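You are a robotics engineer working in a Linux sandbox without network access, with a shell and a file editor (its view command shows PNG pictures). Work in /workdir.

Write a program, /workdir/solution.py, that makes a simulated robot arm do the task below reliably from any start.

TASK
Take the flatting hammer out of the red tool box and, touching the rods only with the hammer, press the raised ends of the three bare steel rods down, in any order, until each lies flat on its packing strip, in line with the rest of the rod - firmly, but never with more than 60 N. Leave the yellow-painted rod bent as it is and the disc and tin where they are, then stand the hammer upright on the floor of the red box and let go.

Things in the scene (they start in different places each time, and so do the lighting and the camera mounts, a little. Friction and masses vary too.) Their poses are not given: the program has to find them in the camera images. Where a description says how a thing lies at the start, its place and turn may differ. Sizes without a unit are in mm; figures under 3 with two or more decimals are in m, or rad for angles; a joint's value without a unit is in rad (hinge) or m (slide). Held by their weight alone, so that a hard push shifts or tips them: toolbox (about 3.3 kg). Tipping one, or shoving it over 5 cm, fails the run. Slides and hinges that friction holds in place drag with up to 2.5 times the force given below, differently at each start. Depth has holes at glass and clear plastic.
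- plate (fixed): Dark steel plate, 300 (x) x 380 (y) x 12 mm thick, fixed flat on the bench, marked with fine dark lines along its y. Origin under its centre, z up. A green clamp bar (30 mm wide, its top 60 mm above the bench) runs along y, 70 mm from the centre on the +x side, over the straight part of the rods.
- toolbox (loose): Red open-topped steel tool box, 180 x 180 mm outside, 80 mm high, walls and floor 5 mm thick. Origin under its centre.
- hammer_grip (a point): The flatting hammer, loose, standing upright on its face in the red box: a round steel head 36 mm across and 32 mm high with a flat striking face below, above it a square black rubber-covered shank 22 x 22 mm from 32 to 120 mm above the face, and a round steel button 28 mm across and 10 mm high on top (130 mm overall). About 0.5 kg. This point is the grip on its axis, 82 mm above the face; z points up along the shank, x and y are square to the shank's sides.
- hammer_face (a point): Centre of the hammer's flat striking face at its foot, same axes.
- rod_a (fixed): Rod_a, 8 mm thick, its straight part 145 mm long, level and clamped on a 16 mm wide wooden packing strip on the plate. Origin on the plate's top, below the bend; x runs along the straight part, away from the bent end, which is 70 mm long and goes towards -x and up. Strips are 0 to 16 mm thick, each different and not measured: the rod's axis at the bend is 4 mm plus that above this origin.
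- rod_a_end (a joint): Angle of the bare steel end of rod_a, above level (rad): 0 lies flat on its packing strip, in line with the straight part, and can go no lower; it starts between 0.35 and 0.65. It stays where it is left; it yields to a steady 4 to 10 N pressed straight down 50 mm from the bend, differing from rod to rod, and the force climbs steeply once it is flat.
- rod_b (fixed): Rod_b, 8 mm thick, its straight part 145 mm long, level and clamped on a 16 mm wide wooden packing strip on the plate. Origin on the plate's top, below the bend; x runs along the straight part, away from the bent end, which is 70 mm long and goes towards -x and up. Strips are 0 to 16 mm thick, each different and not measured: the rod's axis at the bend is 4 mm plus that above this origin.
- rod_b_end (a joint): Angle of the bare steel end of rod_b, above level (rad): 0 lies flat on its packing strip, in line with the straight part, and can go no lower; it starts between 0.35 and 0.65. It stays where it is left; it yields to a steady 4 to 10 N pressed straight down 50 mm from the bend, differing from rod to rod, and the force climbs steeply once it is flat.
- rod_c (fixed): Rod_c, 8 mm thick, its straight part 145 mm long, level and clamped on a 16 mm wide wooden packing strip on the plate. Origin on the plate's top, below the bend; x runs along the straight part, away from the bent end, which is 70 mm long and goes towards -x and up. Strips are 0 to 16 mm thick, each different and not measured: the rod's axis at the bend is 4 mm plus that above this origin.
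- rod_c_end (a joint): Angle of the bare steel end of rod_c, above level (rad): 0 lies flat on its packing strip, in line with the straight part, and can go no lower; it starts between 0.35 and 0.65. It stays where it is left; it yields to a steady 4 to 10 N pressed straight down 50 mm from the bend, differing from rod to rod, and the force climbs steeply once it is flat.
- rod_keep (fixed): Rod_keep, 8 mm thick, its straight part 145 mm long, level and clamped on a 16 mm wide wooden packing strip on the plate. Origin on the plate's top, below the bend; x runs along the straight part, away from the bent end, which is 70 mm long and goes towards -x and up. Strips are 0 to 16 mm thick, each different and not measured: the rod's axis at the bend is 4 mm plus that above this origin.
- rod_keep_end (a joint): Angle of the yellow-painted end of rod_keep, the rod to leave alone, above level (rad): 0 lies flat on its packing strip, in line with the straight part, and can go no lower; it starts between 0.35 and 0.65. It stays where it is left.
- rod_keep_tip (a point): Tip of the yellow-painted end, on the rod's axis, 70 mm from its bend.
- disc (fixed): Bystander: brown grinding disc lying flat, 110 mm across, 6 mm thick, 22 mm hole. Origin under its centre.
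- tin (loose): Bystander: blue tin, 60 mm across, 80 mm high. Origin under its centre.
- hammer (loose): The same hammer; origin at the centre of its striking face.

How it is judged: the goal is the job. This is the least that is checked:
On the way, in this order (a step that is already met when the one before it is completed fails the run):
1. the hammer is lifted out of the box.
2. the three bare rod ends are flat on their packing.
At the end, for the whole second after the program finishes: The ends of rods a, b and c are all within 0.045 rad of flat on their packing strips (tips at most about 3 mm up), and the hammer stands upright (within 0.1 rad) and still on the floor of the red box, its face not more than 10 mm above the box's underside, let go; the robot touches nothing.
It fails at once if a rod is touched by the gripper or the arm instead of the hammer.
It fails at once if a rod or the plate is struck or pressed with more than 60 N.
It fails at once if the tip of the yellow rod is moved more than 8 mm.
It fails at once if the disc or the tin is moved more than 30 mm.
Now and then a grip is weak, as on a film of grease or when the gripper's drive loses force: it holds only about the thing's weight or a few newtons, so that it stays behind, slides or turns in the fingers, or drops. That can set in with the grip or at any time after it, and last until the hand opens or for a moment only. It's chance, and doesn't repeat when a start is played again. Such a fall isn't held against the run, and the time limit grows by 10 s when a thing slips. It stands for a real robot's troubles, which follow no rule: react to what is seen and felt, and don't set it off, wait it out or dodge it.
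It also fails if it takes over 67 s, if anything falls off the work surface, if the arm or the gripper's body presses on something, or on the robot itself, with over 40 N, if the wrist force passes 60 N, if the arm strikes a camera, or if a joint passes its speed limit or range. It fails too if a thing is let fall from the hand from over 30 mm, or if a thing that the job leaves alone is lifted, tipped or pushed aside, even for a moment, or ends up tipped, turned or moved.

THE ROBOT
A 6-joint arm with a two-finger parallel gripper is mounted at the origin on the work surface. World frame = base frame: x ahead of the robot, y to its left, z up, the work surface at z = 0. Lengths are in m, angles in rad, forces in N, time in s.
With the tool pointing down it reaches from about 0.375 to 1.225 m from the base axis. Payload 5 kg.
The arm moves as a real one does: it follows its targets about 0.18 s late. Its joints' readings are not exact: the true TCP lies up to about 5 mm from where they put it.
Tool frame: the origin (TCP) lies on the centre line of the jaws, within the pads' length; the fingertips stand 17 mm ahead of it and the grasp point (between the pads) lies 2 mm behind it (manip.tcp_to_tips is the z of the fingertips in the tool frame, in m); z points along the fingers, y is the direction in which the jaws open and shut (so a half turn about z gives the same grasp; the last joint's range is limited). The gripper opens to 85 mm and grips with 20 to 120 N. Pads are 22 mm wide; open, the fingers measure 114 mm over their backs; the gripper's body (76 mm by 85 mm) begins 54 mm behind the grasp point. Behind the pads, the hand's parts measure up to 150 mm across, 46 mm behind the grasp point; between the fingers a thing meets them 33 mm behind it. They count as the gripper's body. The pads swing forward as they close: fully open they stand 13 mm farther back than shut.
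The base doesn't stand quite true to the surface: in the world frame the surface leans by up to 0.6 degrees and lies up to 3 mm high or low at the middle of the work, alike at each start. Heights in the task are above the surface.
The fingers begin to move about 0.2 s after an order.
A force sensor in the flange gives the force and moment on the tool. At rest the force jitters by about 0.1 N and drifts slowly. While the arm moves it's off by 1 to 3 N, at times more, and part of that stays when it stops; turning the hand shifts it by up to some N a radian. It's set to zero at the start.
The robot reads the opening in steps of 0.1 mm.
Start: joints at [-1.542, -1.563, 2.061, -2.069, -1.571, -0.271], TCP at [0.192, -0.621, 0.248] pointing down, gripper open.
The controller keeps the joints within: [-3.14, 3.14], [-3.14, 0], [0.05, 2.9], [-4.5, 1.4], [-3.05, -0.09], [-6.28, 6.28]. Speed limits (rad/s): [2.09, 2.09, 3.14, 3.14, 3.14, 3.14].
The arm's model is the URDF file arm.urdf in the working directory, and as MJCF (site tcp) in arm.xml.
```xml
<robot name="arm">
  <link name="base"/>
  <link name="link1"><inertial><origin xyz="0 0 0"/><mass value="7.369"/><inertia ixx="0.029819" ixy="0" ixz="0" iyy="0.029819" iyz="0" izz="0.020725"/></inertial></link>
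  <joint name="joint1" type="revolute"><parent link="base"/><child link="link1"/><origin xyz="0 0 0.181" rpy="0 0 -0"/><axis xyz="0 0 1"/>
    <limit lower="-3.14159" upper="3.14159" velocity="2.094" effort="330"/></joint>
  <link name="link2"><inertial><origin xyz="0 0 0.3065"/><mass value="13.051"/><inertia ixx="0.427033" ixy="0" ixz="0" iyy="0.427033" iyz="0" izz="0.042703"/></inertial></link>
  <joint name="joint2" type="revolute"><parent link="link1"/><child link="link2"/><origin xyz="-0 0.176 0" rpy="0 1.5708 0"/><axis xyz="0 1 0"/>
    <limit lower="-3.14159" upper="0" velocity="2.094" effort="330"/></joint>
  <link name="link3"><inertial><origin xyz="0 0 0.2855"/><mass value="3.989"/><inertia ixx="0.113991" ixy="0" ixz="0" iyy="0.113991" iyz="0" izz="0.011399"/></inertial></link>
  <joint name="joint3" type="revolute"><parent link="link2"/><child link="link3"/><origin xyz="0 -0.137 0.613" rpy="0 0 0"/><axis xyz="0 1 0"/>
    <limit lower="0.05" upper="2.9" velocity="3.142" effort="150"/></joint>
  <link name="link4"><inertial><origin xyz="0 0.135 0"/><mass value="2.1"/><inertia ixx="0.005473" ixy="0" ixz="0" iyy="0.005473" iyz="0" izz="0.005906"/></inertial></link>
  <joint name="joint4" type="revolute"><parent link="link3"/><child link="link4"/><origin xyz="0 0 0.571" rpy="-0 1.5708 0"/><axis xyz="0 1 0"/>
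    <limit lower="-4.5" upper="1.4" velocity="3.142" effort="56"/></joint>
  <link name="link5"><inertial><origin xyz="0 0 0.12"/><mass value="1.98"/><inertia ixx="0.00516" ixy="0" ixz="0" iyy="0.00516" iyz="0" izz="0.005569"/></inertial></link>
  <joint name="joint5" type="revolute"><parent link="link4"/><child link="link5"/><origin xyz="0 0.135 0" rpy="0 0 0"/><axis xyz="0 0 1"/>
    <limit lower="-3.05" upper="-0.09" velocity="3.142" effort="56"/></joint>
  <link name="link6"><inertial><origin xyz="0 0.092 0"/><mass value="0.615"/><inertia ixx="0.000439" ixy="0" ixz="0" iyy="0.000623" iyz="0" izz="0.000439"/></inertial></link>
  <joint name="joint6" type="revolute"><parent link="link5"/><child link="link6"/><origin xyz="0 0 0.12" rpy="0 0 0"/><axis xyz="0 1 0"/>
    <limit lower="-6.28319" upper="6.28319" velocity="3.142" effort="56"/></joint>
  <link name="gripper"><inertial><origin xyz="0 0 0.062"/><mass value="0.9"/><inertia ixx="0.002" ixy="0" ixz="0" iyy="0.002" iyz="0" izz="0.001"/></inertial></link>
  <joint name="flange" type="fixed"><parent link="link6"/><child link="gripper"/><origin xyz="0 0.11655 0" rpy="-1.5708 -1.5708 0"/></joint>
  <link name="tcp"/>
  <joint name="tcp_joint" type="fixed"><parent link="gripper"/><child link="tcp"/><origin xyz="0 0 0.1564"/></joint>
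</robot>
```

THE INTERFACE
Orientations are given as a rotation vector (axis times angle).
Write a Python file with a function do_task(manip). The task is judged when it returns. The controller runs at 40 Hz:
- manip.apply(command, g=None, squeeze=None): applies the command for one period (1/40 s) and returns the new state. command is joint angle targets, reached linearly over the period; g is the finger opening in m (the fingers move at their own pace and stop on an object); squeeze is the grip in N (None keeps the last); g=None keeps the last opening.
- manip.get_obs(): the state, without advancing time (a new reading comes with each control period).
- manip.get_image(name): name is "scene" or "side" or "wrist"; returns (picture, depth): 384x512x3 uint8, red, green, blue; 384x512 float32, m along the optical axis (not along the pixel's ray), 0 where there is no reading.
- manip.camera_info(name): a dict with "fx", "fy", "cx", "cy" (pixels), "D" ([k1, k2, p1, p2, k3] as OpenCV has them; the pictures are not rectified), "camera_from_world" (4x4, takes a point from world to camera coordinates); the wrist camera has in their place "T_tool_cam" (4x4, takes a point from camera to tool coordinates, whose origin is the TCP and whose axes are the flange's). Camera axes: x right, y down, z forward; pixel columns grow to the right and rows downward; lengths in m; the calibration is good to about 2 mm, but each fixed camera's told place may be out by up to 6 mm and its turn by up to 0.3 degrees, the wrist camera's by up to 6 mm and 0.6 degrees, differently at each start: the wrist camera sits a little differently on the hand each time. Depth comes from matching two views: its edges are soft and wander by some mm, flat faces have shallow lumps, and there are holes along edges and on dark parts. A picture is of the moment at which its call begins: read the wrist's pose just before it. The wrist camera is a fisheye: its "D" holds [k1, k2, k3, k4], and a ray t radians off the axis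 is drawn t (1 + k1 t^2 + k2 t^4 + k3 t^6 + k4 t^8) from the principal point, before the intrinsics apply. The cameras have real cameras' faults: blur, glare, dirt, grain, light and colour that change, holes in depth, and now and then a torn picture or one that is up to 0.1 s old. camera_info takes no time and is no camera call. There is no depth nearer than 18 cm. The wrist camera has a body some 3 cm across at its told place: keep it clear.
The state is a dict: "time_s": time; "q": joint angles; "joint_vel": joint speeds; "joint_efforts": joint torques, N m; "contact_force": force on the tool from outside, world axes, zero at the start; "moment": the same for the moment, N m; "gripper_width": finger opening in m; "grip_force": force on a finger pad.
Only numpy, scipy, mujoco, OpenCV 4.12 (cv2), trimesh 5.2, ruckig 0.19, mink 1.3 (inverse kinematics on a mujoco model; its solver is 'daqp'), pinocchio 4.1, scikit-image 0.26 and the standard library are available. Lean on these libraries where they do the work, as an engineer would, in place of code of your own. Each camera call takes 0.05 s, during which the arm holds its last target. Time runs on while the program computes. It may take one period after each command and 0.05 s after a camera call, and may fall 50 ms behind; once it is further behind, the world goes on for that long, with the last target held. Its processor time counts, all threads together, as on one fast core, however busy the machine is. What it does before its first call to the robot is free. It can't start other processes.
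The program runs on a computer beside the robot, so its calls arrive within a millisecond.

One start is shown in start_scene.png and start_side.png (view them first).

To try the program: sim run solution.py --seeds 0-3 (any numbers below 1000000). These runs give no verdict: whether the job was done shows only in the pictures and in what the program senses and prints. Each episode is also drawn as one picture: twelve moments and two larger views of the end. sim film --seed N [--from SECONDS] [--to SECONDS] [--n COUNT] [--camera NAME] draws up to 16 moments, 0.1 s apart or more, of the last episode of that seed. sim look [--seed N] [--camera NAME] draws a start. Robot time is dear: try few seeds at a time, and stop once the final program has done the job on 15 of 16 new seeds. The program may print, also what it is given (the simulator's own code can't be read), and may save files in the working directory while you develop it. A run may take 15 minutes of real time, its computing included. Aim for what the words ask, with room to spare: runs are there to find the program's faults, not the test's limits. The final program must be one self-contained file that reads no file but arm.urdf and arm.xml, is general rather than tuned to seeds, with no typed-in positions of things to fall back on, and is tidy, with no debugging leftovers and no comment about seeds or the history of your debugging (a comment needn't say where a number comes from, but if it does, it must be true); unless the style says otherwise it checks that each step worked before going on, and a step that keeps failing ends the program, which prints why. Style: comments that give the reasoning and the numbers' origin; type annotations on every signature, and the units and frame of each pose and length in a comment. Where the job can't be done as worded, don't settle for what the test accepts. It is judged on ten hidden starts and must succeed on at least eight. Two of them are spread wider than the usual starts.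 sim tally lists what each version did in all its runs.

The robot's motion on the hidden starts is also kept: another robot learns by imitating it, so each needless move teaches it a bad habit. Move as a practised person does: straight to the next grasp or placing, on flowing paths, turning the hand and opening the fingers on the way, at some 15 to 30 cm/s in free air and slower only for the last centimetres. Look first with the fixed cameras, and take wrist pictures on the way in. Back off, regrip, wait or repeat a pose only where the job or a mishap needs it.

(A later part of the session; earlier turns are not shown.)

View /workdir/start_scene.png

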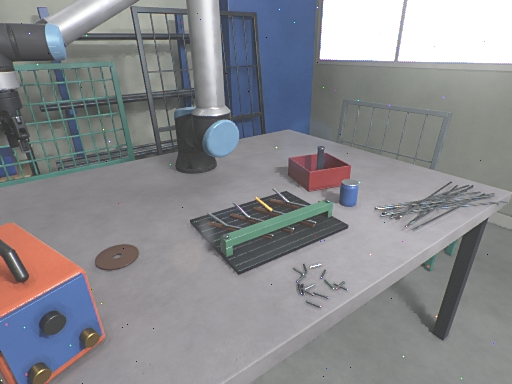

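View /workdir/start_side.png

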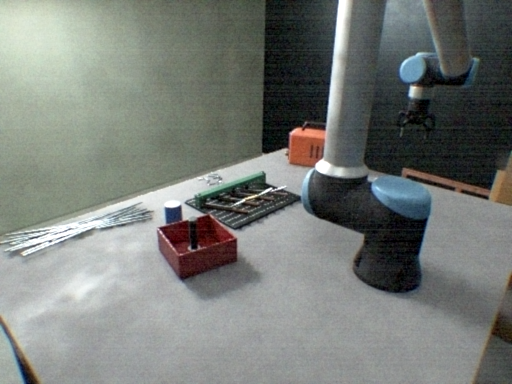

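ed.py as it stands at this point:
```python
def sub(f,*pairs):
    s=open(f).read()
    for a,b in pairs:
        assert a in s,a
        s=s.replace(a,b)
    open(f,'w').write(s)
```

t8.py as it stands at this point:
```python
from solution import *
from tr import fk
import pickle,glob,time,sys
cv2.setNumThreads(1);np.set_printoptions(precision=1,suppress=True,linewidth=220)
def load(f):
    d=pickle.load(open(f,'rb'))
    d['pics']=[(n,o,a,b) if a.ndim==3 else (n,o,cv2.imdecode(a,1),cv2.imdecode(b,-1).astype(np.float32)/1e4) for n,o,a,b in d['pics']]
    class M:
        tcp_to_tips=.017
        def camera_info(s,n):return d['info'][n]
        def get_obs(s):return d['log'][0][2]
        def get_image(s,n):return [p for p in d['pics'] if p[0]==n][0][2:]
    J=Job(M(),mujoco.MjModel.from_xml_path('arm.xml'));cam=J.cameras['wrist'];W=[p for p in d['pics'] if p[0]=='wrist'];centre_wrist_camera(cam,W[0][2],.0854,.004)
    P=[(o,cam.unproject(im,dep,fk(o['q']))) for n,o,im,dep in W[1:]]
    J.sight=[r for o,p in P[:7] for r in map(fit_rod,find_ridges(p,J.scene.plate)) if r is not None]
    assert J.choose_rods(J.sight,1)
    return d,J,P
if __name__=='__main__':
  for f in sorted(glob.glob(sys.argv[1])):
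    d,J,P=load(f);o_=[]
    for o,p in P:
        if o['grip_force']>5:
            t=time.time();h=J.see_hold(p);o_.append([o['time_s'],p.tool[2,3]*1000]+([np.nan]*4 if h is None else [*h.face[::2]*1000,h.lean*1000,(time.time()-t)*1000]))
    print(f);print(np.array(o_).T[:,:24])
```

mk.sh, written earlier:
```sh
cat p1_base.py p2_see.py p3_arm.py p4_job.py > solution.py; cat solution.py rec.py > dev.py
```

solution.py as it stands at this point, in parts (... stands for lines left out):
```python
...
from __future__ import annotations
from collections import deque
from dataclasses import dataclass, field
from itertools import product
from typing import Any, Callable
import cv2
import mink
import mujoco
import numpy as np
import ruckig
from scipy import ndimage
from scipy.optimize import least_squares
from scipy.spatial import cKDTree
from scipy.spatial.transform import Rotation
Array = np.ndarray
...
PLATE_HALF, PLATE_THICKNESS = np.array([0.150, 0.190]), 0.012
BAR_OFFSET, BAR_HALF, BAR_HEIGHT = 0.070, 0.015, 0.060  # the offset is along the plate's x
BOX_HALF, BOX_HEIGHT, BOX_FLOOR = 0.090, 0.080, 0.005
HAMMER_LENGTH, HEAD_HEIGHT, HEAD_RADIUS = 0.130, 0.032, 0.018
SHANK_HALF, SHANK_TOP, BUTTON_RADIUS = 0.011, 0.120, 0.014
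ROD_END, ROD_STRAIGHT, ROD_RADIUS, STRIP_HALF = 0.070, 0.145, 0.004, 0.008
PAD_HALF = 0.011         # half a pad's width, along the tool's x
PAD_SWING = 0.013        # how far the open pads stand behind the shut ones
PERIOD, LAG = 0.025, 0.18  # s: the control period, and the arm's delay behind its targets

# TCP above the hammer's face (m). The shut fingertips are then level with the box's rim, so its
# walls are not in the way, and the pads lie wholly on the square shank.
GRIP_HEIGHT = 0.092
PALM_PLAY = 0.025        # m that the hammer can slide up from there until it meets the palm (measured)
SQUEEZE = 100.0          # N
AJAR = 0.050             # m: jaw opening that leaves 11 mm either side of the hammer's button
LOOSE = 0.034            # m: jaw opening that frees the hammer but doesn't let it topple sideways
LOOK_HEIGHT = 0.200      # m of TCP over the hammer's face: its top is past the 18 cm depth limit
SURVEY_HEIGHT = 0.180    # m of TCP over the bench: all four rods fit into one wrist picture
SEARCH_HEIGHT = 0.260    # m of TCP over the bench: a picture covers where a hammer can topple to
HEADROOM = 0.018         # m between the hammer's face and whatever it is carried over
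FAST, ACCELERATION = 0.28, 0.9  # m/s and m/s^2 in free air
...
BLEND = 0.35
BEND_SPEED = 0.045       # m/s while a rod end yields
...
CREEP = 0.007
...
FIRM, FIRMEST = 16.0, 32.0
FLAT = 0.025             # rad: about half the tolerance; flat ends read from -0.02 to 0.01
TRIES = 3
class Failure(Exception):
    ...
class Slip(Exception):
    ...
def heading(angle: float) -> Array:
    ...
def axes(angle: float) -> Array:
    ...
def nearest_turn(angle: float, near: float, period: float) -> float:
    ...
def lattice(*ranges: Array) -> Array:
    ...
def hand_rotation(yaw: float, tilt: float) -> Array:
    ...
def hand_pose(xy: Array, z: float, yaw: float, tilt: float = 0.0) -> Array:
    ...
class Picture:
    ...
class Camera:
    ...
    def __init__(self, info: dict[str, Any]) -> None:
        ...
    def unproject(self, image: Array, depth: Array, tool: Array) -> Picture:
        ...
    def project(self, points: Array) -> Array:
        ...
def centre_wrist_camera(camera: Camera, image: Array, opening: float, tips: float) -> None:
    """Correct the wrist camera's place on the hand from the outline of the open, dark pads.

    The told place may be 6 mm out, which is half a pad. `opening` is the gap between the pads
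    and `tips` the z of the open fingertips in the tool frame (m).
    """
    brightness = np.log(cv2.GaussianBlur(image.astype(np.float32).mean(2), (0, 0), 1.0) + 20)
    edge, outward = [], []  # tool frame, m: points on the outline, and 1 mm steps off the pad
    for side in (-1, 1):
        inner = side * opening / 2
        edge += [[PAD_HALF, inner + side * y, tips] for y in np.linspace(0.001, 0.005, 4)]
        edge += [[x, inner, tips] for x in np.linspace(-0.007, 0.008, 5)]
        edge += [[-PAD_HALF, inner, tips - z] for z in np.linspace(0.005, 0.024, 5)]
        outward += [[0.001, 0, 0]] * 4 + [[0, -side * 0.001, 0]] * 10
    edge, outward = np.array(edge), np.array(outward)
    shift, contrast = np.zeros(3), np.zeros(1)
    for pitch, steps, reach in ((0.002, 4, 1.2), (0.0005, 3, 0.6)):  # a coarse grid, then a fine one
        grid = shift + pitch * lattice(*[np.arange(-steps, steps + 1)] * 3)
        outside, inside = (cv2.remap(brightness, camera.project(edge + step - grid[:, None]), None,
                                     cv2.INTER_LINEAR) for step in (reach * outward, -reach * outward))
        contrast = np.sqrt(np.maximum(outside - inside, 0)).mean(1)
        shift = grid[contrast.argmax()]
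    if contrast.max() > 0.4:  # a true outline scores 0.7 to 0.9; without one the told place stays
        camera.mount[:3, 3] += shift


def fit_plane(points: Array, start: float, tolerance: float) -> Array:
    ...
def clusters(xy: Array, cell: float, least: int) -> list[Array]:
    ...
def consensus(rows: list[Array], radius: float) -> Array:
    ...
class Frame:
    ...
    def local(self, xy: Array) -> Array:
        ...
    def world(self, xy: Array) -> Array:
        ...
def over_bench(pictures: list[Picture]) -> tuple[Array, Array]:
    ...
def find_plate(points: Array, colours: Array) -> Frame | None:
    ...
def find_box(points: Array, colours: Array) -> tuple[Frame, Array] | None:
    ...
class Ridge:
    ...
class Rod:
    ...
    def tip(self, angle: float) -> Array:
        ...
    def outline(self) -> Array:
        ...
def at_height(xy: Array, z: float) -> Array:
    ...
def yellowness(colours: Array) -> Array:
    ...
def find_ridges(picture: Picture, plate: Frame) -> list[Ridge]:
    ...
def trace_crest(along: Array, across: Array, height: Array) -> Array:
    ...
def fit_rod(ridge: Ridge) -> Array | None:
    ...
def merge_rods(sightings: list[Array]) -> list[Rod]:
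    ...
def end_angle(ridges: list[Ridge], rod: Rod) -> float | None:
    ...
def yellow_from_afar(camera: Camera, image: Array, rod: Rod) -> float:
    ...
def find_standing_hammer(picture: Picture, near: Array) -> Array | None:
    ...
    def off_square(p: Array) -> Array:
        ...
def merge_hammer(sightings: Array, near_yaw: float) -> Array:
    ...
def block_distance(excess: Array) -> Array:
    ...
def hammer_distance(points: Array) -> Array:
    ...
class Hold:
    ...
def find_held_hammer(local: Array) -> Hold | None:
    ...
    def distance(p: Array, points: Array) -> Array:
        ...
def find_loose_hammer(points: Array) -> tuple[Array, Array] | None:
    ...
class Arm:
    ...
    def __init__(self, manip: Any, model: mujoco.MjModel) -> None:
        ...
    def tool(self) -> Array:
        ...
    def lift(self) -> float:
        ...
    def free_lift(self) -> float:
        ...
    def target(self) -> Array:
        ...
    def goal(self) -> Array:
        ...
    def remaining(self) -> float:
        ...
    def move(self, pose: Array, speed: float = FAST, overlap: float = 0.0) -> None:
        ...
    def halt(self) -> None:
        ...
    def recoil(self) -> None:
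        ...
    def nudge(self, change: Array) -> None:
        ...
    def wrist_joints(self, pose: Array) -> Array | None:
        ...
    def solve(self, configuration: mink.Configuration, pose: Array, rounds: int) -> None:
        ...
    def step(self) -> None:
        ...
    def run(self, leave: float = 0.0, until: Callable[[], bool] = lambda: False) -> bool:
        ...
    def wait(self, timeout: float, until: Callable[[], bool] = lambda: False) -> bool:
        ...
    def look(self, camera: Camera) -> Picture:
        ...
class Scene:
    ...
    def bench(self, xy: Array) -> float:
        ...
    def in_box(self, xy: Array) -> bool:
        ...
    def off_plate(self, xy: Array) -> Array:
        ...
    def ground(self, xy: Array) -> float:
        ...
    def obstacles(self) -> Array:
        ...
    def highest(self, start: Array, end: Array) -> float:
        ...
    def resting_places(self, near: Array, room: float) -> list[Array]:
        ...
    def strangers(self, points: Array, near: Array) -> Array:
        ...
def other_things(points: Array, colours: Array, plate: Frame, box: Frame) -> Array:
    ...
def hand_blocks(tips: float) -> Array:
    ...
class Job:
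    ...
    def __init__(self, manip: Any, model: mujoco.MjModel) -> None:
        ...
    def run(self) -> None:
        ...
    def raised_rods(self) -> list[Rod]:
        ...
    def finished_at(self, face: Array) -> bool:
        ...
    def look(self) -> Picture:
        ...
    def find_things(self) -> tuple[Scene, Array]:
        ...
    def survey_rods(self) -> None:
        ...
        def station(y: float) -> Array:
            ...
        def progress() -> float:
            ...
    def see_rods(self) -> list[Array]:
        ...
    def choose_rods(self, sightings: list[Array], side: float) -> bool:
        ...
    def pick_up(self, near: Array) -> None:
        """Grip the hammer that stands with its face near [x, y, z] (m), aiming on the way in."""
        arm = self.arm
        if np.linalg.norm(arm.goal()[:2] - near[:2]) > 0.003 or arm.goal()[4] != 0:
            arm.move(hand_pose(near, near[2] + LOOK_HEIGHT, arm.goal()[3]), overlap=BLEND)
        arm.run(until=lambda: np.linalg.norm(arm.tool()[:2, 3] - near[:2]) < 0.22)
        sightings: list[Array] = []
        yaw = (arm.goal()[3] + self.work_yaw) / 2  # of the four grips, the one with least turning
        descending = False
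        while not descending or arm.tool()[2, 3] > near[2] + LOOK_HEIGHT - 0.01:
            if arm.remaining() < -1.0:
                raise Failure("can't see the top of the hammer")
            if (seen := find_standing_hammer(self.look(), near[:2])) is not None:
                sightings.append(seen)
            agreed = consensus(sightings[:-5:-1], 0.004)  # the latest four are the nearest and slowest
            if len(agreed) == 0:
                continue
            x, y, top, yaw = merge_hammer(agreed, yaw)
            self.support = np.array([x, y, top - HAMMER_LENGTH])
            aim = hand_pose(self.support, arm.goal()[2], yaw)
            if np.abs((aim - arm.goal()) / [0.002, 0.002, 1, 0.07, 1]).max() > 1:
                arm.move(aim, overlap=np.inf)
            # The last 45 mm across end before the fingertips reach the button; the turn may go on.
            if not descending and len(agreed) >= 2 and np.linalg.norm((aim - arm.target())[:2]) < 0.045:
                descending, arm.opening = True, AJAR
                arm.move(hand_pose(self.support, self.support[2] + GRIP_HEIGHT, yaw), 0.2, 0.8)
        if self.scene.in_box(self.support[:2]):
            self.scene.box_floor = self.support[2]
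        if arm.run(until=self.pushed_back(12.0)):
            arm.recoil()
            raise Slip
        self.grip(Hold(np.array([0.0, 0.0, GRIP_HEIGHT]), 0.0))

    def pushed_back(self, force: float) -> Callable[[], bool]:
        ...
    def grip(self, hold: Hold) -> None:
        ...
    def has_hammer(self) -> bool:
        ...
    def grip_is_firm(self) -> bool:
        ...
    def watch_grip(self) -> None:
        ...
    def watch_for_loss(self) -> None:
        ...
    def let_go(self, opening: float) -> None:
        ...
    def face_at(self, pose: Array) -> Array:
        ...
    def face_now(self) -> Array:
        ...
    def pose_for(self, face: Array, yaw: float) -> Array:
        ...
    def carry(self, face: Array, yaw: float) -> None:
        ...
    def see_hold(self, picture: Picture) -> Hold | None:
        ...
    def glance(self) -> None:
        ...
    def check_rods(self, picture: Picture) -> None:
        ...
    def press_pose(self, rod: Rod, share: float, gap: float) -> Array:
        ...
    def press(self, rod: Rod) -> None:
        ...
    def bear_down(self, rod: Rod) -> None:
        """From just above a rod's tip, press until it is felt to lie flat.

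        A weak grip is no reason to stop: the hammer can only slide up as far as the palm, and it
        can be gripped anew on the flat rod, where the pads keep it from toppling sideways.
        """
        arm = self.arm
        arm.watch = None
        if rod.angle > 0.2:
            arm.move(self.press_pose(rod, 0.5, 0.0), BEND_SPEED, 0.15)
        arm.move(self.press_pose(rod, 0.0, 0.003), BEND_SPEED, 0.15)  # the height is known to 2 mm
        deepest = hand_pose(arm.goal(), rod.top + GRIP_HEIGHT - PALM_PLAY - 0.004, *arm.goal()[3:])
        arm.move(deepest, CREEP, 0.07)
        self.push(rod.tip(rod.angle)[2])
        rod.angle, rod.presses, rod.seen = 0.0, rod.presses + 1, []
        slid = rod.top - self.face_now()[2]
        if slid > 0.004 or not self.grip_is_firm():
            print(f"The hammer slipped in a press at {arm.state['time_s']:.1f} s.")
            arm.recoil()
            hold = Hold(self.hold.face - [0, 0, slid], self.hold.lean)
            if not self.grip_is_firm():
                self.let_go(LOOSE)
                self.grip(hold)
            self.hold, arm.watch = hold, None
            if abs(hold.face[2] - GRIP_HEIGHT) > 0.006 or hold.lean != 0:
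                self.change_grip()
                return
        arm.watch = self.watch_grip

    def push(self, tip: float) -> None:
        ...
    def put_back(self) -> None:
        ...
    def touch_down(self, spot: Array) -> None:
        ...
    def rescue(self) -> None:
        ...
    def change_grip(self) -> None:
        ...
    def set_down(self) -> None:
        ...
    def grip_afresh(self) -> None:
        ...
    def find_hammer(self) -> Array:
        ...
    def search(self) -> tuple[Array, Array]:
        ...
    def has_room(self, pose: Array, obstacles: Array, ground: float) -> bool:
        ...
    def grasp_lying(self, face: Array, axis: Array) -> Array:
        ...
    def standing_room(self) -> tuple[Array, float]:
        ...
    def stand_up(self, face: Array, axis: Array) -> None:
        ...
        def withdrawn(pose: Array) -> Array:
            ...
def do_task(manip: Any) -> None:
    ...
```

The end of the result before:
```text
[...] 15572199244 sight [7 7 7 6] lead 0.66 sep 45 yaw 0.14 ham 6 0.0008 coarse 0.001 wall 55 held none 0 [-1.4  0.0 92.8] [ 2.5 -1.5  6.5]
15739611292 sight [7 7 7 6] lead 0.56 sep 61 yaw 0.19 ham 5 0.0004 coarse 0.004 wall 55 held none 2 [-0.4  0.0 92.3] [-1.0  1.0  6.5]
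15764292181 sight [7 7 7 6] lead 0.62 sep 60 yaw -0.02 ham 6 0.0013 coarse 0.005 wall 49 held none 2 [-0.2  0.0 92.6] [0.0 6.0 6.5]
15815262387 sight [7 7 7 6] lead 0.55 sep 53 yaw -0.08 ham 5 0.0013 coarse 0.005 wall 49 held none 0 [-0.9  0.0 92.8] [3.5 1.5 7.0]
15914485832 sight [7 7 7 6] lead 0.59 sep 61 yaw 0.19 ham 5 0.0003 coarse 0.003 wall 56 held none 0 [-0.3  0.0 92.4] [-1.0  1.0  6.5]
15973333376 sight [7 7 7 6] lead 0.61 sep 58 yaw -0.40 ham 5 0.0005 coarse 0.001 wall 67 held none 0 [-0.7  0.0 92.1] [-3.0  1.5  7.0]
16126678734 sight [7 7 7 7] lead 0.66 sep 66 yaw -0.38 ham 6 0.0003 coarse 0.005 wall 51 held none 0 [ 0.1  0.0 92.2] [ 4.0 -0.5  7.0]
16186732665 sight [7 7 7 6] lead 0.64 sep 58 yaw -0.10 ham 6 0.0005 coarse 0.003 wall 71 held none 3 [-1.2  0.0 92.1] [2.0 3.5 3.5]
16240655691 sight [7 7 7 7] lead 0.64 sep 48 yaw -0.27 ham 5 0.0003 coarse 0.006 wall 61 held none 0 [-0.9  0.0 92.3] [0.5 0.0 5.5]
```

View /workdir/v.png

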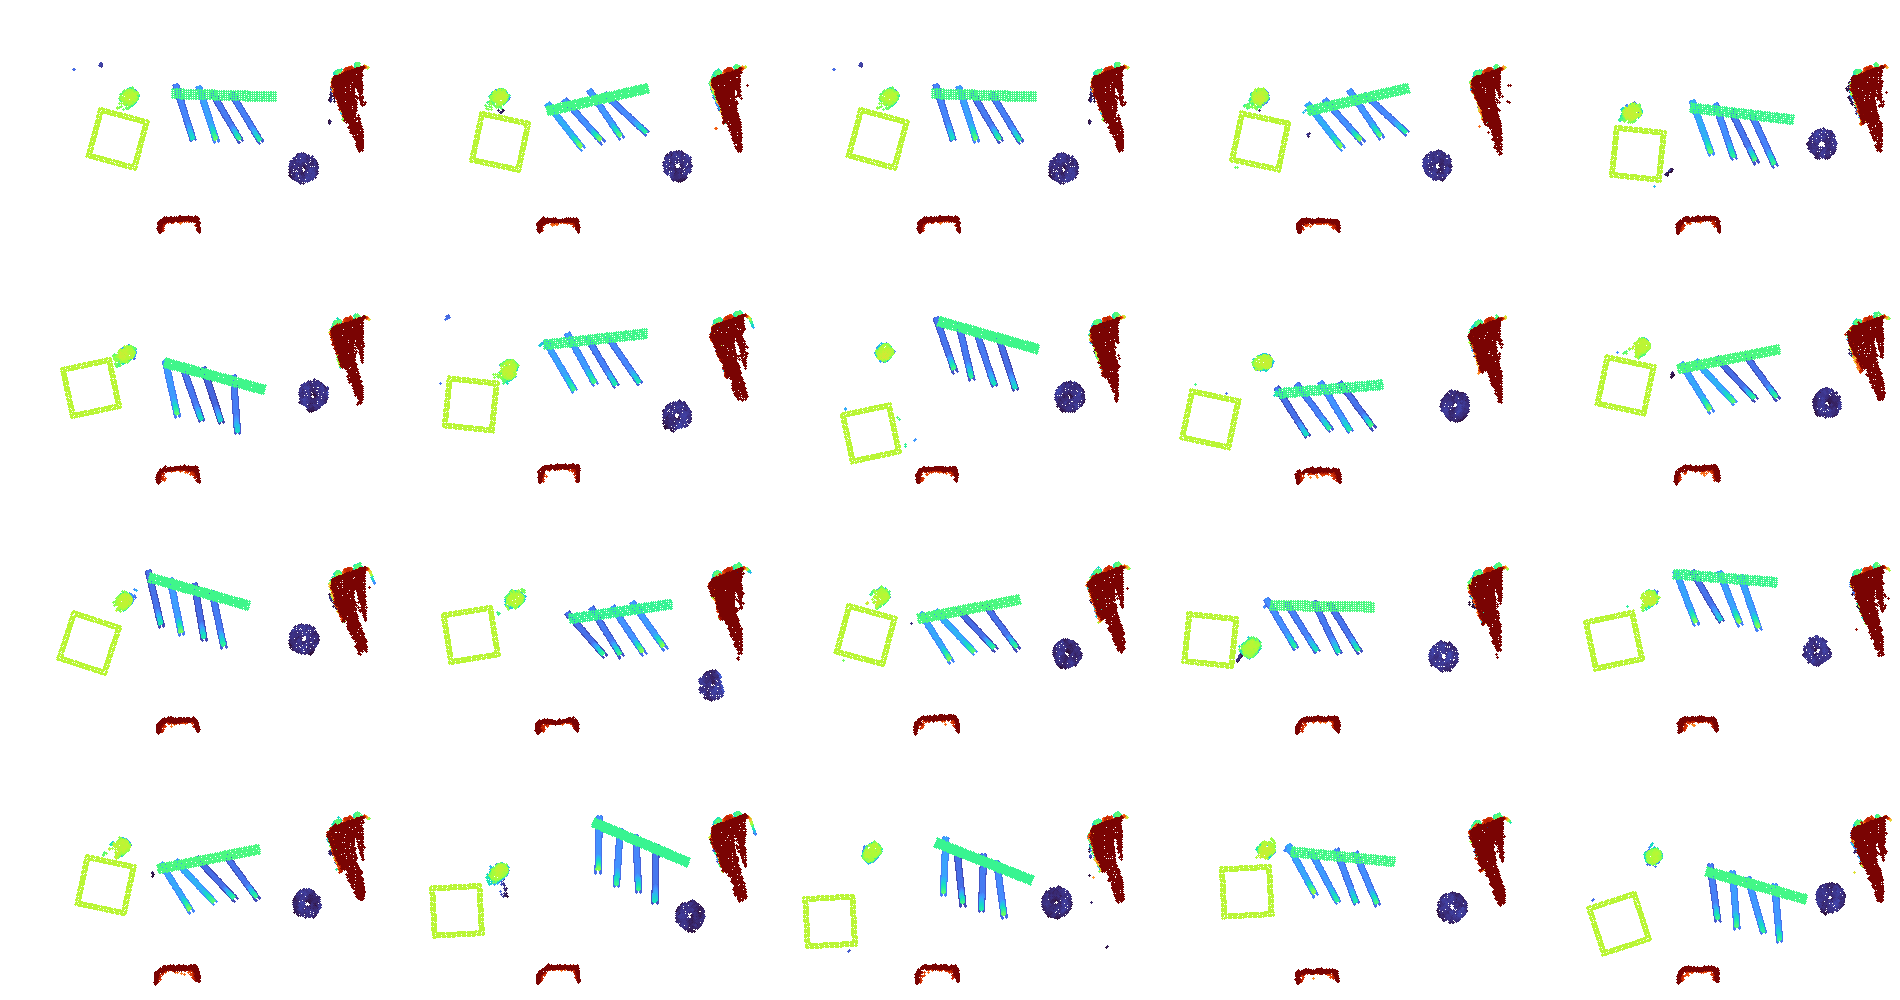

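```bash
cd /workdir; python - <<'E'
from ed import sub
sub('p1_base.py',("PAD_SWING = 0.013        # how far the open pads stand behind the shut ones\n","PAD_SWING = 0.013        # how far the open pads stand behind the shut ones\n"),
("PALM_PLAY = 0.025        # m that the hammer can slide up from there until it meets the palm (measured)","PALM_PLAY = 0.028        # m: about how far the hammer can slide up from there before it meets the palm"),
('''    edge, outward = [], []''','''    tips += 0.0035  # measured: without this the fitted shift averages that much along z, not zero
    edge, outward = [], []'''))
sub('p4_job.py',('''        descending = False
        while not descending or arm.tool()[2, 3] > near[2] + LOOK_HEIGHT - 0.01:
            if arm.remaining() < -1.0:
                raise Failure("can't see the top of the hammer")
''','''        other_views = [0.03, -0.03]  # m along the tool's x, should glare or dirt hide the button
        descending = False
        while not descending or arm.tool()[2, 3] > near[2] + LOOK_HEIGHT - 0.01:
'''),('''            if len(agreed) == 0:
                continue
''','''            stalled = arm.remaining() < -2 * LAG
            if len(agreed) == 0:
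                if stalled and not other_views:
                    raise Failure("can't see the top of the hammer")
                if stalled:
                    arm.move(hand_pose(near[:2] + other_views.pop() * heading(arm.goal()[3]), *arm.goal()[2:]))
                continue
'''),("if not descending and len(agreed) >= 2 and np.linalg.norm((aim - arm.target())[:2]) < 0.045:","close = np.linalg.norm((aim - arm.target())[:2]) < 0.045\n            if not descending and close and (len(agreed) >= 2 or stalled):"),
('''        if rod.angle > 0.2:
            arm.move(self.press_pose(rod, 0.5, 0.0), BEND_SPEED, 0.15)
        arm.move(self.press_pose(rod, 0.0, 0.003), BEND_SPEED, 0.15)  # the height is known to 2 mm
''','''        speed = 2 * CREEP  # an end that is nearly flat has no give left to warn of the bottom
        if rod.angle > 0.2:
            speed = BEND_SPEED
            arm.move(self.press_pose(rod, 0.5, 0.0), speed, 0.15)
        arm.move(self.press_pose(rod, 0.0, 0.003), speed, 0.15)  # the height is known to 2 mm
'''))
E
sh mk.sh; python - <<'E'
from t8 import *
d,J,P=load('data/run_15247184535.pkl');o,p=P[-1];print(find_loose_hammer(J.scene.strangers(p.points[::2],p.tool[:2,3])),find_standing_hammer(p,J.scene.box.centre)*1000)
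E
awk 'length>120' solution.py; sed -n '/^class Job/,$p' solution.py; sed -n 1,70p solution.py
```

```text
(array([0.6, 0.2, 0.0]), array([ 0.0, -0.0,  1.0])) [560.9 229.9 133.1 428.8]
class Job:
    """The steps of the task, and what has been learnt along the way."""

    def __init__(self, manip: Any, model: mujoco.MjModel) -> None:
        self.manip = manip
        self.cameras = {name: Camera(manip.camera_info(name)) for name in ("scene", "side", "wrist")}
        self.arm = Arm(manip, model)
        self.images: dict[str, Array] = {}  # the fixed cameras' pictures of the start
        self.scene, self.last_seen = self.find_things()  # last_seen: the hammer's [x, y], m
        self.bare: list[Rod] = []         # the rods to flatten, in order
        self.work_yaw = 0.0               # the hand's yaw while it presses
        self.hold: Hold | None = None     # None while the hand is empty
        self.support = np.zeros(3)        # where the hammer's face last stood on flat ground, m
        self.slips = 0                    # since the fingers last closed

    def run(self) -> None:
        """Do the task, taking up the work again after each mishap."""
        self.survey_rods()
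        standing = np.append(self.last_seen, BOX_FLOOR)
        slipped = False
        for _ in range(3 * TRIES):
            try:
                if slipped:
                    self.rescue()
                else:
                    self.pick_up(standing)
                while self.hold is not None:
                    if rods := self.raised_rods():
                        self.press(rods[0])
                    else:
                        self.put_back()
            except Slip:
                slipped = True
                continue
            slipped = False
            standing = self.find_hammer()
            if self.finished_at(standing):
                return
        raise Failure("the hammer keeps slipping")

    def raised_rods(self) -> list[Rod]:
        """The bare rods that still need pressing."""
        return [rod for rod in self.bare if rod.angle > 0]

    def finished_at(self, face: Array) -> bool:
        """Whether the job is done if the hammer stands with its face at [x, y, z] (m)."""
        return (not self.raised_rods() and self.scene.in_box(face[:2])
                and abs(face[2] - self.scene.box_floor) < 0.004)

    def look(self) -> Picture:
        """A wrist picture, taken without stopping."""
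        return self.arm.look(self.cameras["wrist"])

    # ---- finding things

    def find_things(self) -> tuple[Scene, Array]:
        """The scene and the hammer's rough [x, y] (m), from the fixed cameras."""
        for _ in range(TRIES):
            pictures = []
            for name in ("scene", "side"):
                image, depth = self.manip.get_image(name)
                self.images[name] = cv2.medianBlur(image, 3)
                pictures.append(self.cameras[name].unproject(self.images[name], depth, np.eye(4)))
            points, colours = over_bench(pictures)
            plate, found = find_plate(points, colours), find_box(points, colours)
            if plate and found:
                box, hammer = found
                return Scene(plate, box, other_things(points, colours, plate, box)), hammer
        raise Failure("the fixed cameras don't show the " + ("box with the hammer in it" if plate else "plate"))

    def survey_rods(self) -> None:
        """Set off for the hammer by way of the plate, and measure the rods in passing."""
        arm, plate = self.arm, self.scene.plate
        side = np.copysign(1.0, plate.local(self.last_seen)[1])

        def station(y: float) -> Array:
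            """Hand pose y (m) past the plate's middle, with the camera over the rods' bends."""
            return hand_pose(plate.world(np.array([-0.085, side * y])), SURVEY_HEIGHT, plate.yaw)

        def progress() -> float:
            """How far (m) the hand is past the plate's middle."""
            return side * plate.local(arm.tool()[:2, 3])[1]

        image, _ = self.manip.get_image("wrist")
        over_hammer = hand_pose(self.last_seen, BOX_FLOOR + LOOK_HEIGHT, plate.yaw)
        for pose in (station(-0.11), station(0.11), over_hammer):
            arm.move(pose, overlap=FAST / ACCELERATION + 0.1)  # the whole braking time: no slowing
        arm.step()
        centre_wrist_camera(self.cameras["wrist"], image, arm.state["gripper_width"],
                            self.manip.tcp_to_tips - PAD_SWING)
        arm.run(until=lambda: progress() > -0.15)
        sightings: list[Array] = []
        while progress() < 0.09 and arm.remaining() > 0:
            sightings += self.see_rods()
        if self.choose_rods(sightings, side):
            return
        arm.halt()
        for y in (0.05, -0.05, 0.0):
            arm.move(station(y), FAST / 2)
            while arm.remaining() > -LAG:
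                sightings += self.see_rods()
            if self.choose_rods(sightings, side):
                arm.move(over_hammer)
                return
        raise Failure("can't make out four bent rods, one of them yellow")

    def see_rods(self) -> list[Array]:
        """Rows of fit_rod from one wrist picture."""
        return [row for row in map(fit_rod, find_ridges(self.look(), self.scene.plate)) if row is not None]

    def choose_rods(self, sightings: list[Array], side: float) -> bool:
        """Tell the yellow rod from the others, if that is clear; `side` is the box's side of the plate."""
        rods = merge_rods(sightings)
        if len(rods) < 4:
            return False
        # Either camera's colours may be washed out, so both have a say.
        yellow = [rod.yellow + yellow_from_afar(self.cameras["scene"], self.images["scene"], rod) for rod in rods]
        order = np.argsort(yellow)
        if yellow[order[3]] - yellow[order[2]] < 0.1:  # the usual lead is 0.35 or more
            return False
        self.scene.rods = rods
        # Working towards the box keeps the finished rods out of the hammer's shadow in the depth.
        self.bare = sorted((rods[i] for i in order[:3]), key=lambda rod: side * self.scene.plate.local(rod.bend)[1])
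        # With the jaws across the rods, a hammer let go on a flat rod can only lean on a pad.
        self.work_yaw = float(np.mean([rod.yaw for rod in self.bare]))
        return True

    # ---- holding and carrying

    def pick_up(self, near: Array) -> None:
        """Grip the hammer that stands with its face near [x, y, z] (m), aiming on the way in."""
        arm = self.arm
        if np.linalg.norm(arm.goal()[:2] - near[:2]) > 0.003 or arm.goal()[4] != 0:
            arm.move(hand_pose(near, near[2] + LOOK_HEIGHT, arm.goal()[3]), overlap=BLEND)
        arm.run(until=lambda: np.linalg.norm(arm.tool()[:2, 3] - near[:2]) < 0.22)
        sightings: list[Array] = []
        yaw = (arm.goal()[3] + self.work_yaw) / 2  # of the four grips, the one with least turning
        other_views = [0.03, -0.03]  # m along the tool's x, should glare or dirt hide the button
        descending = False
        while not descending or arm.tool()[2, 3] > near[2] + LOOK_HEIGHT - 0.01:
            if (seen := find_standing_hammer(self.look(), near[:2])) is not None:
                sightings.append(seen)
            agreed = consensus(sightings[:-5:-1], 0.004)  # the latest four are the nearest and slowest
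            stalled = arm.remaining() < -2 * LAG
            if len(agreed) == 0:
                if stalled and not other_views:
                    raise Failure("can't see the top of the hammer")
                if stalled:
                    arm.move(hand_pose(near[:2] + other_views.pop() * heading(arm.goal()[3]), *arm.goal()[2:]))
                continue
            x, y, top, yaw = merge_hammer(agreed, yaw)
            self.support = np.array([x, y, top - HAMMER_LENGTH])
            aim = hand_pose(self.support, arm.goal()[2], yaw)
            if np.abs((aim - arm.goal()) / [0.002, 0.002, 1, 0.07, 1]).max() > 1:
                arm.move(aim, overlap=np.inf)
            # The last 45 mm across end before the fingertips reach the button; the turn may go on.
            close = np.linalg.norm((aim - arm.target())[:2]) < 0.045
            if not descending and close and (len(agreed) >= 2 or stalled):
                descending, arm.opening = True, AJAR
                arm.move(hand_pose(self.support, self.support[2] + GRIP_HEIGHT, yaw), 0.2, 0.8)
        if self.scene.in_box(self.support[:2]):
            self.scene.box_floor = self.support[2]
        if arm.run(until=self.pushed_back(12.0)):
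            arm.recoil()
            raise Slip
        self.grip(Hold(np.array([0.0, 0.0, GRIP_HEIGHT]), 0.0))

    def pushed_back(self, force: float) -> Callable[[], bool]:
        """A test of whether the hand is pushed up by `force` (N) more than of late."""
        free = self.arm.free_lift()
        return lambda: self.arm.lift() - free > force

    def grip(self, hold: Hold) -> None:
        """Close the fingers on the hammer, expected as in `hold`, and watch the grip from then on."""
        arm = self.arm
        arm.opening = 0.0
        arm.wait(1.0, lambda: arm.state["grip_force"] > 3.0 or arm.state["gripper_width"] < 0.015)
        if not self.grip_is_firm():
            arm.wait(0.15, self.grip_is_firm)  # the force builds up within two periods as a rule
        self.hold, self.slips, arm.watch = hold, 0, self.watch_grip
        self.watch_grip()

    def has_hammer(self) -> bool:
        """Whether the jaws' gap fits the shank, which is 22 mm across its flats and 31 mm at most."""
        return 0.018 < self.arm.state["gripper_width"] < 0.033

    def grip_is_firm(self) -> bool:
        """Whether the pads press the shank with their full force, which reads within 5 % as a rule."""
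        return self.has_hammer() and self.arm.state["grip_force"] > 0.85 * SQUEEZE

    def watch_grip(self) -> None:
        """Raise Slip if the grip has weakened."""
        if not self.grip_is_firm():
            raise Slip

    def watch_for_loss(self) -> None:
        """Raise Slip if the hammer has left the fingers."""
        if not self.has_hammer():
            raise Slip

    def let_go(self, opening: float) -> None:
        """Open the fingers to `opening` (m) and wait until they are clear of the hammer."""
        self.hold, self.arm.watch, self.arm.opening = None, None, opening
        if not self.arm.wait(1.5, lambda: self.arm.state["gripper_width"] > LOOSE - 0.002):
            raise Failure("the fingers don't open")

    def face_at(self, pose: Array) -> Array:
        """Where the held hammer's face is (m) at a hand pose."""
        return pose[:3] + hand_rotation(pose[3], pose[4]) @ self.hold.face

    def face_now(self) -> Array:
        """Where the held hammer's face is (m), as the joints read."""
        tool = self.arm.tool()
        return tool[:3, 3] + tool[:3, :3] @ self.hold.face

    def pose_for(self, face: Array, yaw: float) -> Array:
        """The hand pose that holds the hammer upright with its face at [x, y, z] (m)."""
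        return np.append(face - hand_rotation(yaw, -self.hold.lean) @ self.hold.face, [yaw, -self.hold.lean])

    def carry(self, face: Array, yaw: float) -> None:
        """Queue one arc, over whatever is in the way, that brings the hammer's face to [x, y, z] (m)."""
        arm = self.arm
        start = self.face_at(arm.goal())
        if np.linalg.norm(face[:2] - start[:2]) > 0.012:
            level = max(self.scene.highest(start[:2], face[:2]) + HEADROOM, face[2])
            if level > start[2]:
                arm.move(arm.goal() + [0, 0, level - start[2], 0, 0])
            arm.move(self.pose_for(np.append(face[:2], level), yaw), overlap=BLEND)
        arm.move(self.pose_for(face, yaw), 0.2, BLEND)

    def see_hold(self, picture: Picture) -> Hold | None:
        """How the hammer hangs in a wrist picture; only its lower part is within depth range."""
        tcp, turn = picture.tool[:3, 3], picture.tool[:3, :3]
        points = picture.points[::3]
        below = (np.abs((points - tcp) @ turn) < [0.06, HEAD_RADIUS, 0.125]).all(1)
        return find_held_hammer((self.scene.strangers(points[below], tcp[:2]) - tcp) @ turn)

    def glance(self) -> None:
        """In transit: check that the hammer hasn't shifted and that the pressed rods lie flat."""
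        picture = self.look()
        if (seen := self.see_hold(picture)) is not None:
            # The fit is good to about 1 mm in height and 0.03 rad, and the grip to 3 mm sideways.
            if abs(seen.face[2] - self.hold.face[2]) > 0.0025 or abs(seen.face[0] - self.hold.face[0]) > 0.007:
                raise Slip
        self.check_rods(picture)

    def check_rods(self, picture: Picture) -> None:
        """Note the angles of the pressed rod ends; one that three pictures show raised is due again."""
        hammer = picture.tool[:2, 3]
        # The hammer's soft edges trail down through the depth, so what is near it doesn't count.
        unchecked = [rod for rod in self.bare if rod.angle == 0 and len(rod.seen) < 3
                     and 0.05 < np.linalg.norm(rod.tip(0.0)[:2] - hammer) < 0.22]
        if not unchecked:
            return
        apart = np.linalg.norm(picture.points[:, :2] - hammer, axis=1) > 0.035
        ridges = find_ridges(Picture(picture.points[apart], picture.colours[apart], picture.tool), self.scene.plate)
        for rod in unchecked:
            if (angle := end_angle(ridges, rod)) is not None:
                rod.seen.append(angle)
            if len(rod.seen) == 3 and np.median(rod.seen) > FLAT:
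                rod.angle = float(np.median(rod.seen))

    # ---- the work

    def press_pose(self, rod: Rod, share: float, gap: float) -> Array:
        """The hand pose with the face `gap` (m) over a rod's tip when `share` of its bend is left.

        The face follows the tip's arc, so that friction doesn't oppose the bending. Its centre
        keeps 11 mm in from the tip: 7 mm of face are to spare, and in the end it lies on the rod.
        """
        return self.pose_for(rod.tip(share * rod.angle) + np.append(0.011 * heading(rod.yaw), gap), self.work_yaw)

    def press(self, rod: Rod) -> None:
        """Bring the hammer over a rod's tip and press the end flat."""
        arm = self.arm
        if rod.presses >= TRIES:
            raise Failure(f"a rod's end still stands {rod.angle:.2f} rad up after {TRIES} presses")
        self.carry(self.face_at(self.press_pose(rod, 1.0, 0.010)), self.work_yaw)
        while arm.remaining() > 0.27:  # two pictures' time: none is taken near the touch
            self.glance()
        arm.run(0.15)
        self.bear_down(rod)

    def bear_down(self, rod: Rod) -> None:
        """From just above a rod's tip, press until it is felt to lie flat.

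        A weak grip is no reason to stop: the hammer can only slide up as far as the palm, and it
        can be gripped anew on the flat rod, where the pads keep it from toppling sideways.
        """
        arm = self.arm
        arm.watch = None
        speed = 2 * CREEP  # an end that is nearly flat has no give left to warn of the bottom
< truncated lines 294-347 >
...   self.touch_down(spot)
        self.let_go(AJAR)

    def touch_down(self, spot: Array) -> None:
        """End a descent by creeping on until the ground at [x, y, z] (m) takes the hammer's weight."""
        arm = self.arm
        landed = self.pushed_back(5.5)
        firm = self.grip_is_firm()  # in a weak grip the hammer may land unfelt; it is seen afterwards
        arm.move(self.pose_for(spot - [0, 0, 0.015 if firm else 0.005], arm.goal()[3]), 0.01, 0.08)
        if not arm.run(-LAG, landed) and self.grip_is_firm():
            raise Failure("the hammer didn't meet the ground where it should")
        arm.recoil()
        self.support, self.last_seen = spot, spot[:2]

    # ---- mishaps

    def rescue(self) -> None:
        """After a slip: go on if the grip is firm again, or else set the hammer down and grip it anew."""
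        arm = self.arm
        arm.watch = None
        arm.recoil()
        print(f"The hammer slipped at {arm.state['time_s']:.1f} s.")
        self.last_seen = arm.tool()[:2, 3]
        self.slips += 1
        seen = self.see_hold(self.look())
        if self.hold is None or not self.has_hammer() or (seen is None and arm.state["grip_force"] < 1.0):
            self.let_go(AJAR)
            return
        if seen is not None:
            self.hold = Hold(seen.face, seen.lean if abs(seen.lean) > 0.06 else 0.0)
            # Up to 15 mm lower, most of each pad is still on the shank.
            if (self.grip_is_firm() and self.slips == 1 and self.hold.lean == 0
                    and seen.face[2] < GRIP_HEIGHT + 0.015):
                arm.watch = self.watch_grip
                return
        face = self.face_now()
        rod = min(self.bare, key=lambda rod: np.linalg.norm(rod.tip(rod.angle)[:2] - face[:2]))
        if (not self.grip_is_firm() and rod.presses < TRIES and face[2] < rod.tip(rod.angle)[2] + 0.03
                and np.linalg.norm((self.face_at(self.press_pose(rod, 1.0, 0.0)) - face)[:2]) < 0.012):
            arm.move(hand_pose(self.press_pose(rod, 1.0, 0.0), *arm.goal()[2:]))
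            self.bear_down(rod)
        else:
            self.change_grip()

    def change_grip(self) -> None:
        """Set the hammer down and grip it anew, or let go if it is lost, askew or done with."""
        self.set_down()
        if self.has_hammer() and self.hold.lean == 0 and not self.finished_at(self.support):
            self.grip_afresh()
        else:
            self.let_go(AJAR)

    def set_down(self) -> None:
        """Stand a slipping hammer where it just stood, or on the nearest free spot."""
        arm = self.arm
        here = self.face_at(arm.goal())[:2]
        spot = self.support
        if np.linalg.norm(here - spot[:2]) > 0.025:
            spot = next(iter(self.scene.resting_places(here, 0.04)), spot)
        elif self.face_now()[2] < spot[2] + 0.002 and not self.grip_is_firm():
            return  # it never left the ground
        self.carry(spot + [0, 0, 0.004], arm.goal()[3])
        landed = self.pushed_back(8.0)
        while arm.remaining() > 0.15 and self.has_hammer() and not landed():
            seen = self.see_hold(self.look())
            if seen is not None and (lower := seen.face[2] - self.hold.face[2]) > 0.002:
                self.hold.face[2] += lower
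                arm.nudge(np.array([0.0, 0.0, lower]))
        if self.has_hammer() and not landed():
            self.touch_down(spot)
        else:
            arm.recoil()
            self.support, self.last_seen = spot, arm.tool()[:2, 3]

    def grip_afresh(self) -> None:
        """Loosen the fingers round the standing hammer, slide them to the usual height and close them."""
        arm = self.arm
        self.let_go(LOOSE)
        arm.move(hand_pose(arm.goal(), self.support[2] + GRIP_HEIGHT, arm.goal()[3]))
        arm.run(-0.05)
        self.grip(Hold(np.array([0.0, 0.0, GRIP_HEIGHT]), 0.0))

    def find_hammer(self) -> Array:
        """Rise clear of the hammer and return its face (m), after standing it up if it has fallen."""
        arm = self.arm
        for _ in range(TRIES):
            ground = self.scene.ground(self.last_seen)
            arm.move(hand_pose(arm.goal(), max(arm.goal()[2], ground + LOOK_HEIGHT), arm.goal()[3]), overlap=BLEND)
            arm.run()
            for _ in range(2):
                if (top := find_standing_hammer(self.look(), self.last_seen)) is not None:
                    return top[:3] - [0, 0, HAMMER_LENGTH]
            face, axis = self.search()
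            if axis[2] > 0.97:
                return face
            print(f"The hammer has fallen over; standing it up at {arm.state['time_s']:.1f} s.")
            try:
                self.stand_up(face, axis)
            except Slip:  # it fell, or was never lifted
                arm.recoil()
                self.last_seen = arm.tool()[:2, 3]
                self.let_go(AJAR)
        raise Failure("the hammer won't stay upright")

    def search(self) -> tuple[Array, Array]:
        """The loose hammer's face (m) and axis, looked for around where it was lost."""
        arm = self.arm
        yaw = arm.goal()[3]
        for ahead in (-0.01, 0.11, -0.15):  # m along the tool's x, the narrow way of the picture
            xy = self.last_seen + ahead * heading(yaw)
            xy *= max(1.0, 0.39 / np.linalg.norm(xy))  # the arm reaches in to 0.375 m
            arm.move(hand_pose(xy, SEARCH_HEIGHT, yaw))
            arm.run(-LAG)
            for _ in range(2):
                if (found := find_loose_hammer(self.scene.strangers(self.look().points[::2], xy))) is not None:
                    return found
        raise Failure("the hammer was dropped and can't be found")

    def has_room(self, pose: Array, obstacles: Array, ground: float) -> bool:
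        """Whether the hand, its camera and the wrist clear the obstacles (Nx3) and the ground's z (m)."""
        turn = hand_rotation(pose[3], pose[4])
        local = (obstacles - pose[:3]) @ turn
        for half_x, half_y, front in hand_blocks(self.manip.tcp_to_tips):
            lowest = pose[2] + front * turn[2, 2] - half_x * abs(turn[2, 0])
            excess = np.column_stack([np.abs(local[:, :2]) - [half_x, half_y], local[:, 2] - front])
            if lowest < ground + 0.002 or block_distance(excess).min() < 0.003:
                return False
        if (joints := self.arm.wrist_joints(pose)) is None or np.linalg.norm(joints[:, :2], axis=1).min() < 0.3:
            return False  # out of reach, or the wrist would come near the arm's own base
        camera = pose[:3] + turn @ self.cameras["wrist"].mount[:3, 3]
        return all(centre[2] > ground + radius and np.linalg.norm(obstacles - centre, axis=1).min() > radius
                   for centre, radius in [(camera, 0.03), *((joint, 0.08) for joint in joints)])

    def grasp_lying(self, face: Array, axis: Array) -> Array:
        """A hand pose that grips a fallen hammer, given its face (m) and axis.

        The hand leans towards the button by up to 45 degrees, which leaves as little as 45 degrees
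        of lean the other way once the hammer is upright, with the camera on the upper side.
        """
        yaw = nearest_turn(np.arctan2(axis[1], axis[0]), self.work_yaw, 2 * np.pi)
        steepest = np.arccos(axis[2])
        obstacles = self.scene.obstacles()
        obstacles = obstacles[np.argsort(np.linalg.norm(obstacles - face, axis=1))[:4000]]
        for lean, station, back in product(np.radians([45, 30, 15, 0]), (0.092, 0.1, 0.08, 0.065),
                                           (0.0, 0.004, 0.008, 0.012)):
            tilt = -min(lean, steepest)
            if (HAMMER_LENGTH - station) * np.cos(steepest + tilt) > HAMMER_LENGTH - GRIP_HEIGHT + 0.001:
                continue  # the button would come up between the fingers' links
            # The TCP stands `back` (m) behind the shank's axis, so that the tips clear the ground.
            tcp = face + station * axis - back * hand_rotation(yaw, tilt)[:, 2]
            ground = max(self.scene.ground(xy) for xy in tcp[:2] + lattice(*[np.array([-0.02, 0.02])] * 2))
            if self.has_room(np.append(tcp, [yaw, tilt]), obstacles, ground):
                return np.append(tcp, [yaw, tilt])
        raise Failure("the hammer fell where the fingers can't reach it without touching something")

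    def standing_room(self) -> tuple[Array, float]:
        """A spot (m) and a hand yaw, near the present ones, at which the held hammer can be stood."""
        now, obstacles = self.arm.goal(), self.scene.obstacles()
        spots = self.scene.resting_places(now[:2], 0.06)[::6]
        for turn, spot in product(sorted(np.arange(-5, 7) * np.pi / 6, key=abs), spots):
            yaw = nearest_turn(now[3] + turn, self.work_yaw, 2 * np.pi)
            if self.has_room(self.pose_for(spot, yaw), obstacles, spot[2] + PLATE_THICKNESS):
                return spot, yaw
        raise Failure("there is no room to stand the hammer up")

    def stand_up(self, face: Array, axis: Array) -> None:
        """Pick up a fallen hammer, given its face (m) and axis, stand it on a free spot and let go."""
        arm = self.arm

        def withdrawn(pose: Array) -> Array:
            """The hand pose 60 mm back along its fingers."""
            return pose - np.append(0.06 * hand_rotation(pose[3], pose[4])[:, 2], [0, 0])

        high = SEARCH_HEIGHT - 0.03  # m: the hammer swings clear of the box below the hand
        grasp = self.grasp_lying(face, axis)
        arm.opening = LOOSE
        arm.move(hand_pose(withdrawn(grasp), high, *grasp[3:]))
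        arm.move(withdrawn(grasp), overlap=BLEND)
        arm.move(grasp, 0.08, 0.2)
        arm.run(0.6)
        if arm.run(-0.05, self.pushed_back(10.0)):
            arm.recoil()
        turn = hand_rotation(grasp[3], grasp[4])
        down = -axis @ turn
        self.grip(Hold((face - arm.goal()[:3]) @ turn, np.arctan2(down[0], down[2])))
        arm.watch = self.watch_for_loss  # it is on its way to the ground, weak grip or not
        arm.move(hand_pose(grasp, high, *grasp[3:]))
        spot, yaw = self.standing_room()
        # Unseen, and with the wrist turned far, the face's height is far less sure than usual.
        stand = self.pose_for(spot + [0, 0, 0.022], yaw)
        # The hand turns about the vertical while it points down, well clear of the wrist's limits.
        arm.move(hand_pose(stand, high, yaw), overlap=BLEND)
        arm.move(hand_pose(stand, high, yaw, stand[4]), overlap=BLEND)
        arm.move(stand, 0.15, BLEND)
        arm.run(0.1)
        self.touch_down(spot)
        self.let_go(AJAR)
        away = withdrawn(arm.goal())
        arm.move(away)
        arm.move(hand_pose(away, high, *away[3:]), overlap=0.2)
        arm.move(hand_pose(spot, high, yaw), overlap=0.2)


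def do_task(manip: Any) -> None:
    """Entry point: do the job, or print why it can't be finished."""
    cv2.setNumThreads(1)  # the processor time of every thread counts
    try:
        job = Job(manip, mujoco.MjModel.from_xml_path("arm.xml"))
        job.run()
    except Failure as failure:
        print(f"Stopped: {failure}.")
    else:
        angles = ", ".join(f"{np.median(rod.seen):.3f}" if rod.seen else "felt flat" for rod in job.bare)
        print(f"Done: the hammer stands in the box; the rod ends read {angles} (rad).")
"""Flatten three bent rods with a hammer, then stand the hammer back in its box.

The fixed cameras find the plate, the box and the hammer. The way to the box leads over the
plate, so the wrist camera measures the rods in passing and then the hammer. Each rod end is
pressed along its own arc until the wrist feels it bottom out, and is checked in depth pictures
on the way on. The grip is watched throughout; a hammer that slips is set down or found again.

Lengths are in m, angles in rad, forces in N and times in s. Points and poses are in the world
frame unless a comment names another. A hand pose is [x, y, z, yaw, tilt] of the TCP: yaw is the
heading of the tool's x axis (the camera's side) and tilt a turn about the jaws' axis, 0 being
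straight down and positive swinging the fingertips towards that heading.
"""
from __future__ import annotations

from collections import deque
from dataclasses import dataclass, field
from itertools import product
from typing import Any, Callable

import cv2
import mink
import mujoco
import numpy as np
import ruckig
from scipy import ndimage
from scipy.optimize import least_squares
from scipy.spatial import cKDTree
from scipy.spatial.transform import Rotation

Array = np.ndarray

# From the task's description (m).
PLATE_HALF, PLATE_THICKNESS = np.array([0.150, 0.190]), 0.012
BAR_OFFSET, BAR_HALF, BAR_HEIGHT = 0.070, 0.015, 0.060  # the offset is along the plate's x
BOX_HALF, BOX_HEIGHT, BOX_FLOOR = 0.090, 0.080, 0.005
HAMMER_LENGTH, HEAD_HEIGHT, HEAD_RADIUS = 0.130, 0.032, 0.018
SHANK_HALF, SHANK_TOP, BUTTON_RADIUS = 0.011, 0.120, 0.014
ROD_END, ROD_STRAIGHT, ROD_RADIUS, STRIP_HALF = 0.070, 0.145, 0.004, 0.008
PAD_HALF = 0.011         # half a pad's width, along the tool's x
PAD_SWING = 0.013        # how far the open pads stand behind the shut ones
PERIOD, LAG = 0.025, 0.18  # s: the control period, and the arm's delay behind its targets

# TCP above the hammer's face (m). The shut fingertips are then level with the box's rim, so its
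# walls are not in the way, and the pads lie wholly on the square shank.
GRIP_HEIGHT = 0.092
PALM_PLAY = 0.028        # m: about how far the hammer can slide up from there before it meets the palm
SQUEEZE = 100.0          # N
AJAR = 0.050             # m: jaw opening that leaves 11 mm either side of the hammer's button
LOOSE = 0.034            # m: jaw opening that frees the hammer but doesn't let it topple sideways
LOOK_HEIGHT = 0.200      # m of TCP over the hammer's face: its top is past the 18 cm depth limit
SURVEY_HEIGHT = 0.180    # m of TCP over the bench: all four rods fit into one wrist picture
SEARCH_HEIGHT = 0.260    # m of TCP over the bench: a picture covers where a hammer can topple to
HEADROOM = 0.018         # m between the hammer's face and whatever it is carried over

FAST, ACCELERATION = 0.28, 0.9  # m/s and m/s^2 in free air
# s by which a lift, a traverse and a descent overlap. While the face is within 10 mm of its top
# height it is at most 5 mm off the vertical, so the rounded corner fits inside HEADROOM.
BLEND = 0.35
BEND_SPEED = 0.045       # m/s while a rod end yields
# Against a flat rod the arm measured about 12 N/mm, so at this speed (m/s) its lag adds at most
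# 15 N after the stop is ordered.
CREEP = 0.007
# N at which a press is stopped: 9 N over the rod's own drag, but within these bounds. The upper
# one lies over the worst drag (2.5 x 10 N at 50 mm) and, with the lag's 15 N, well under 60 N.
FIRM, FIRMEST = 16.0, 32.0
FLAT = 0.025             # rad: about half the tolerance; flat ends read from -0.02 to 0.01
TRIES = 3


class Failure(Exception):
```

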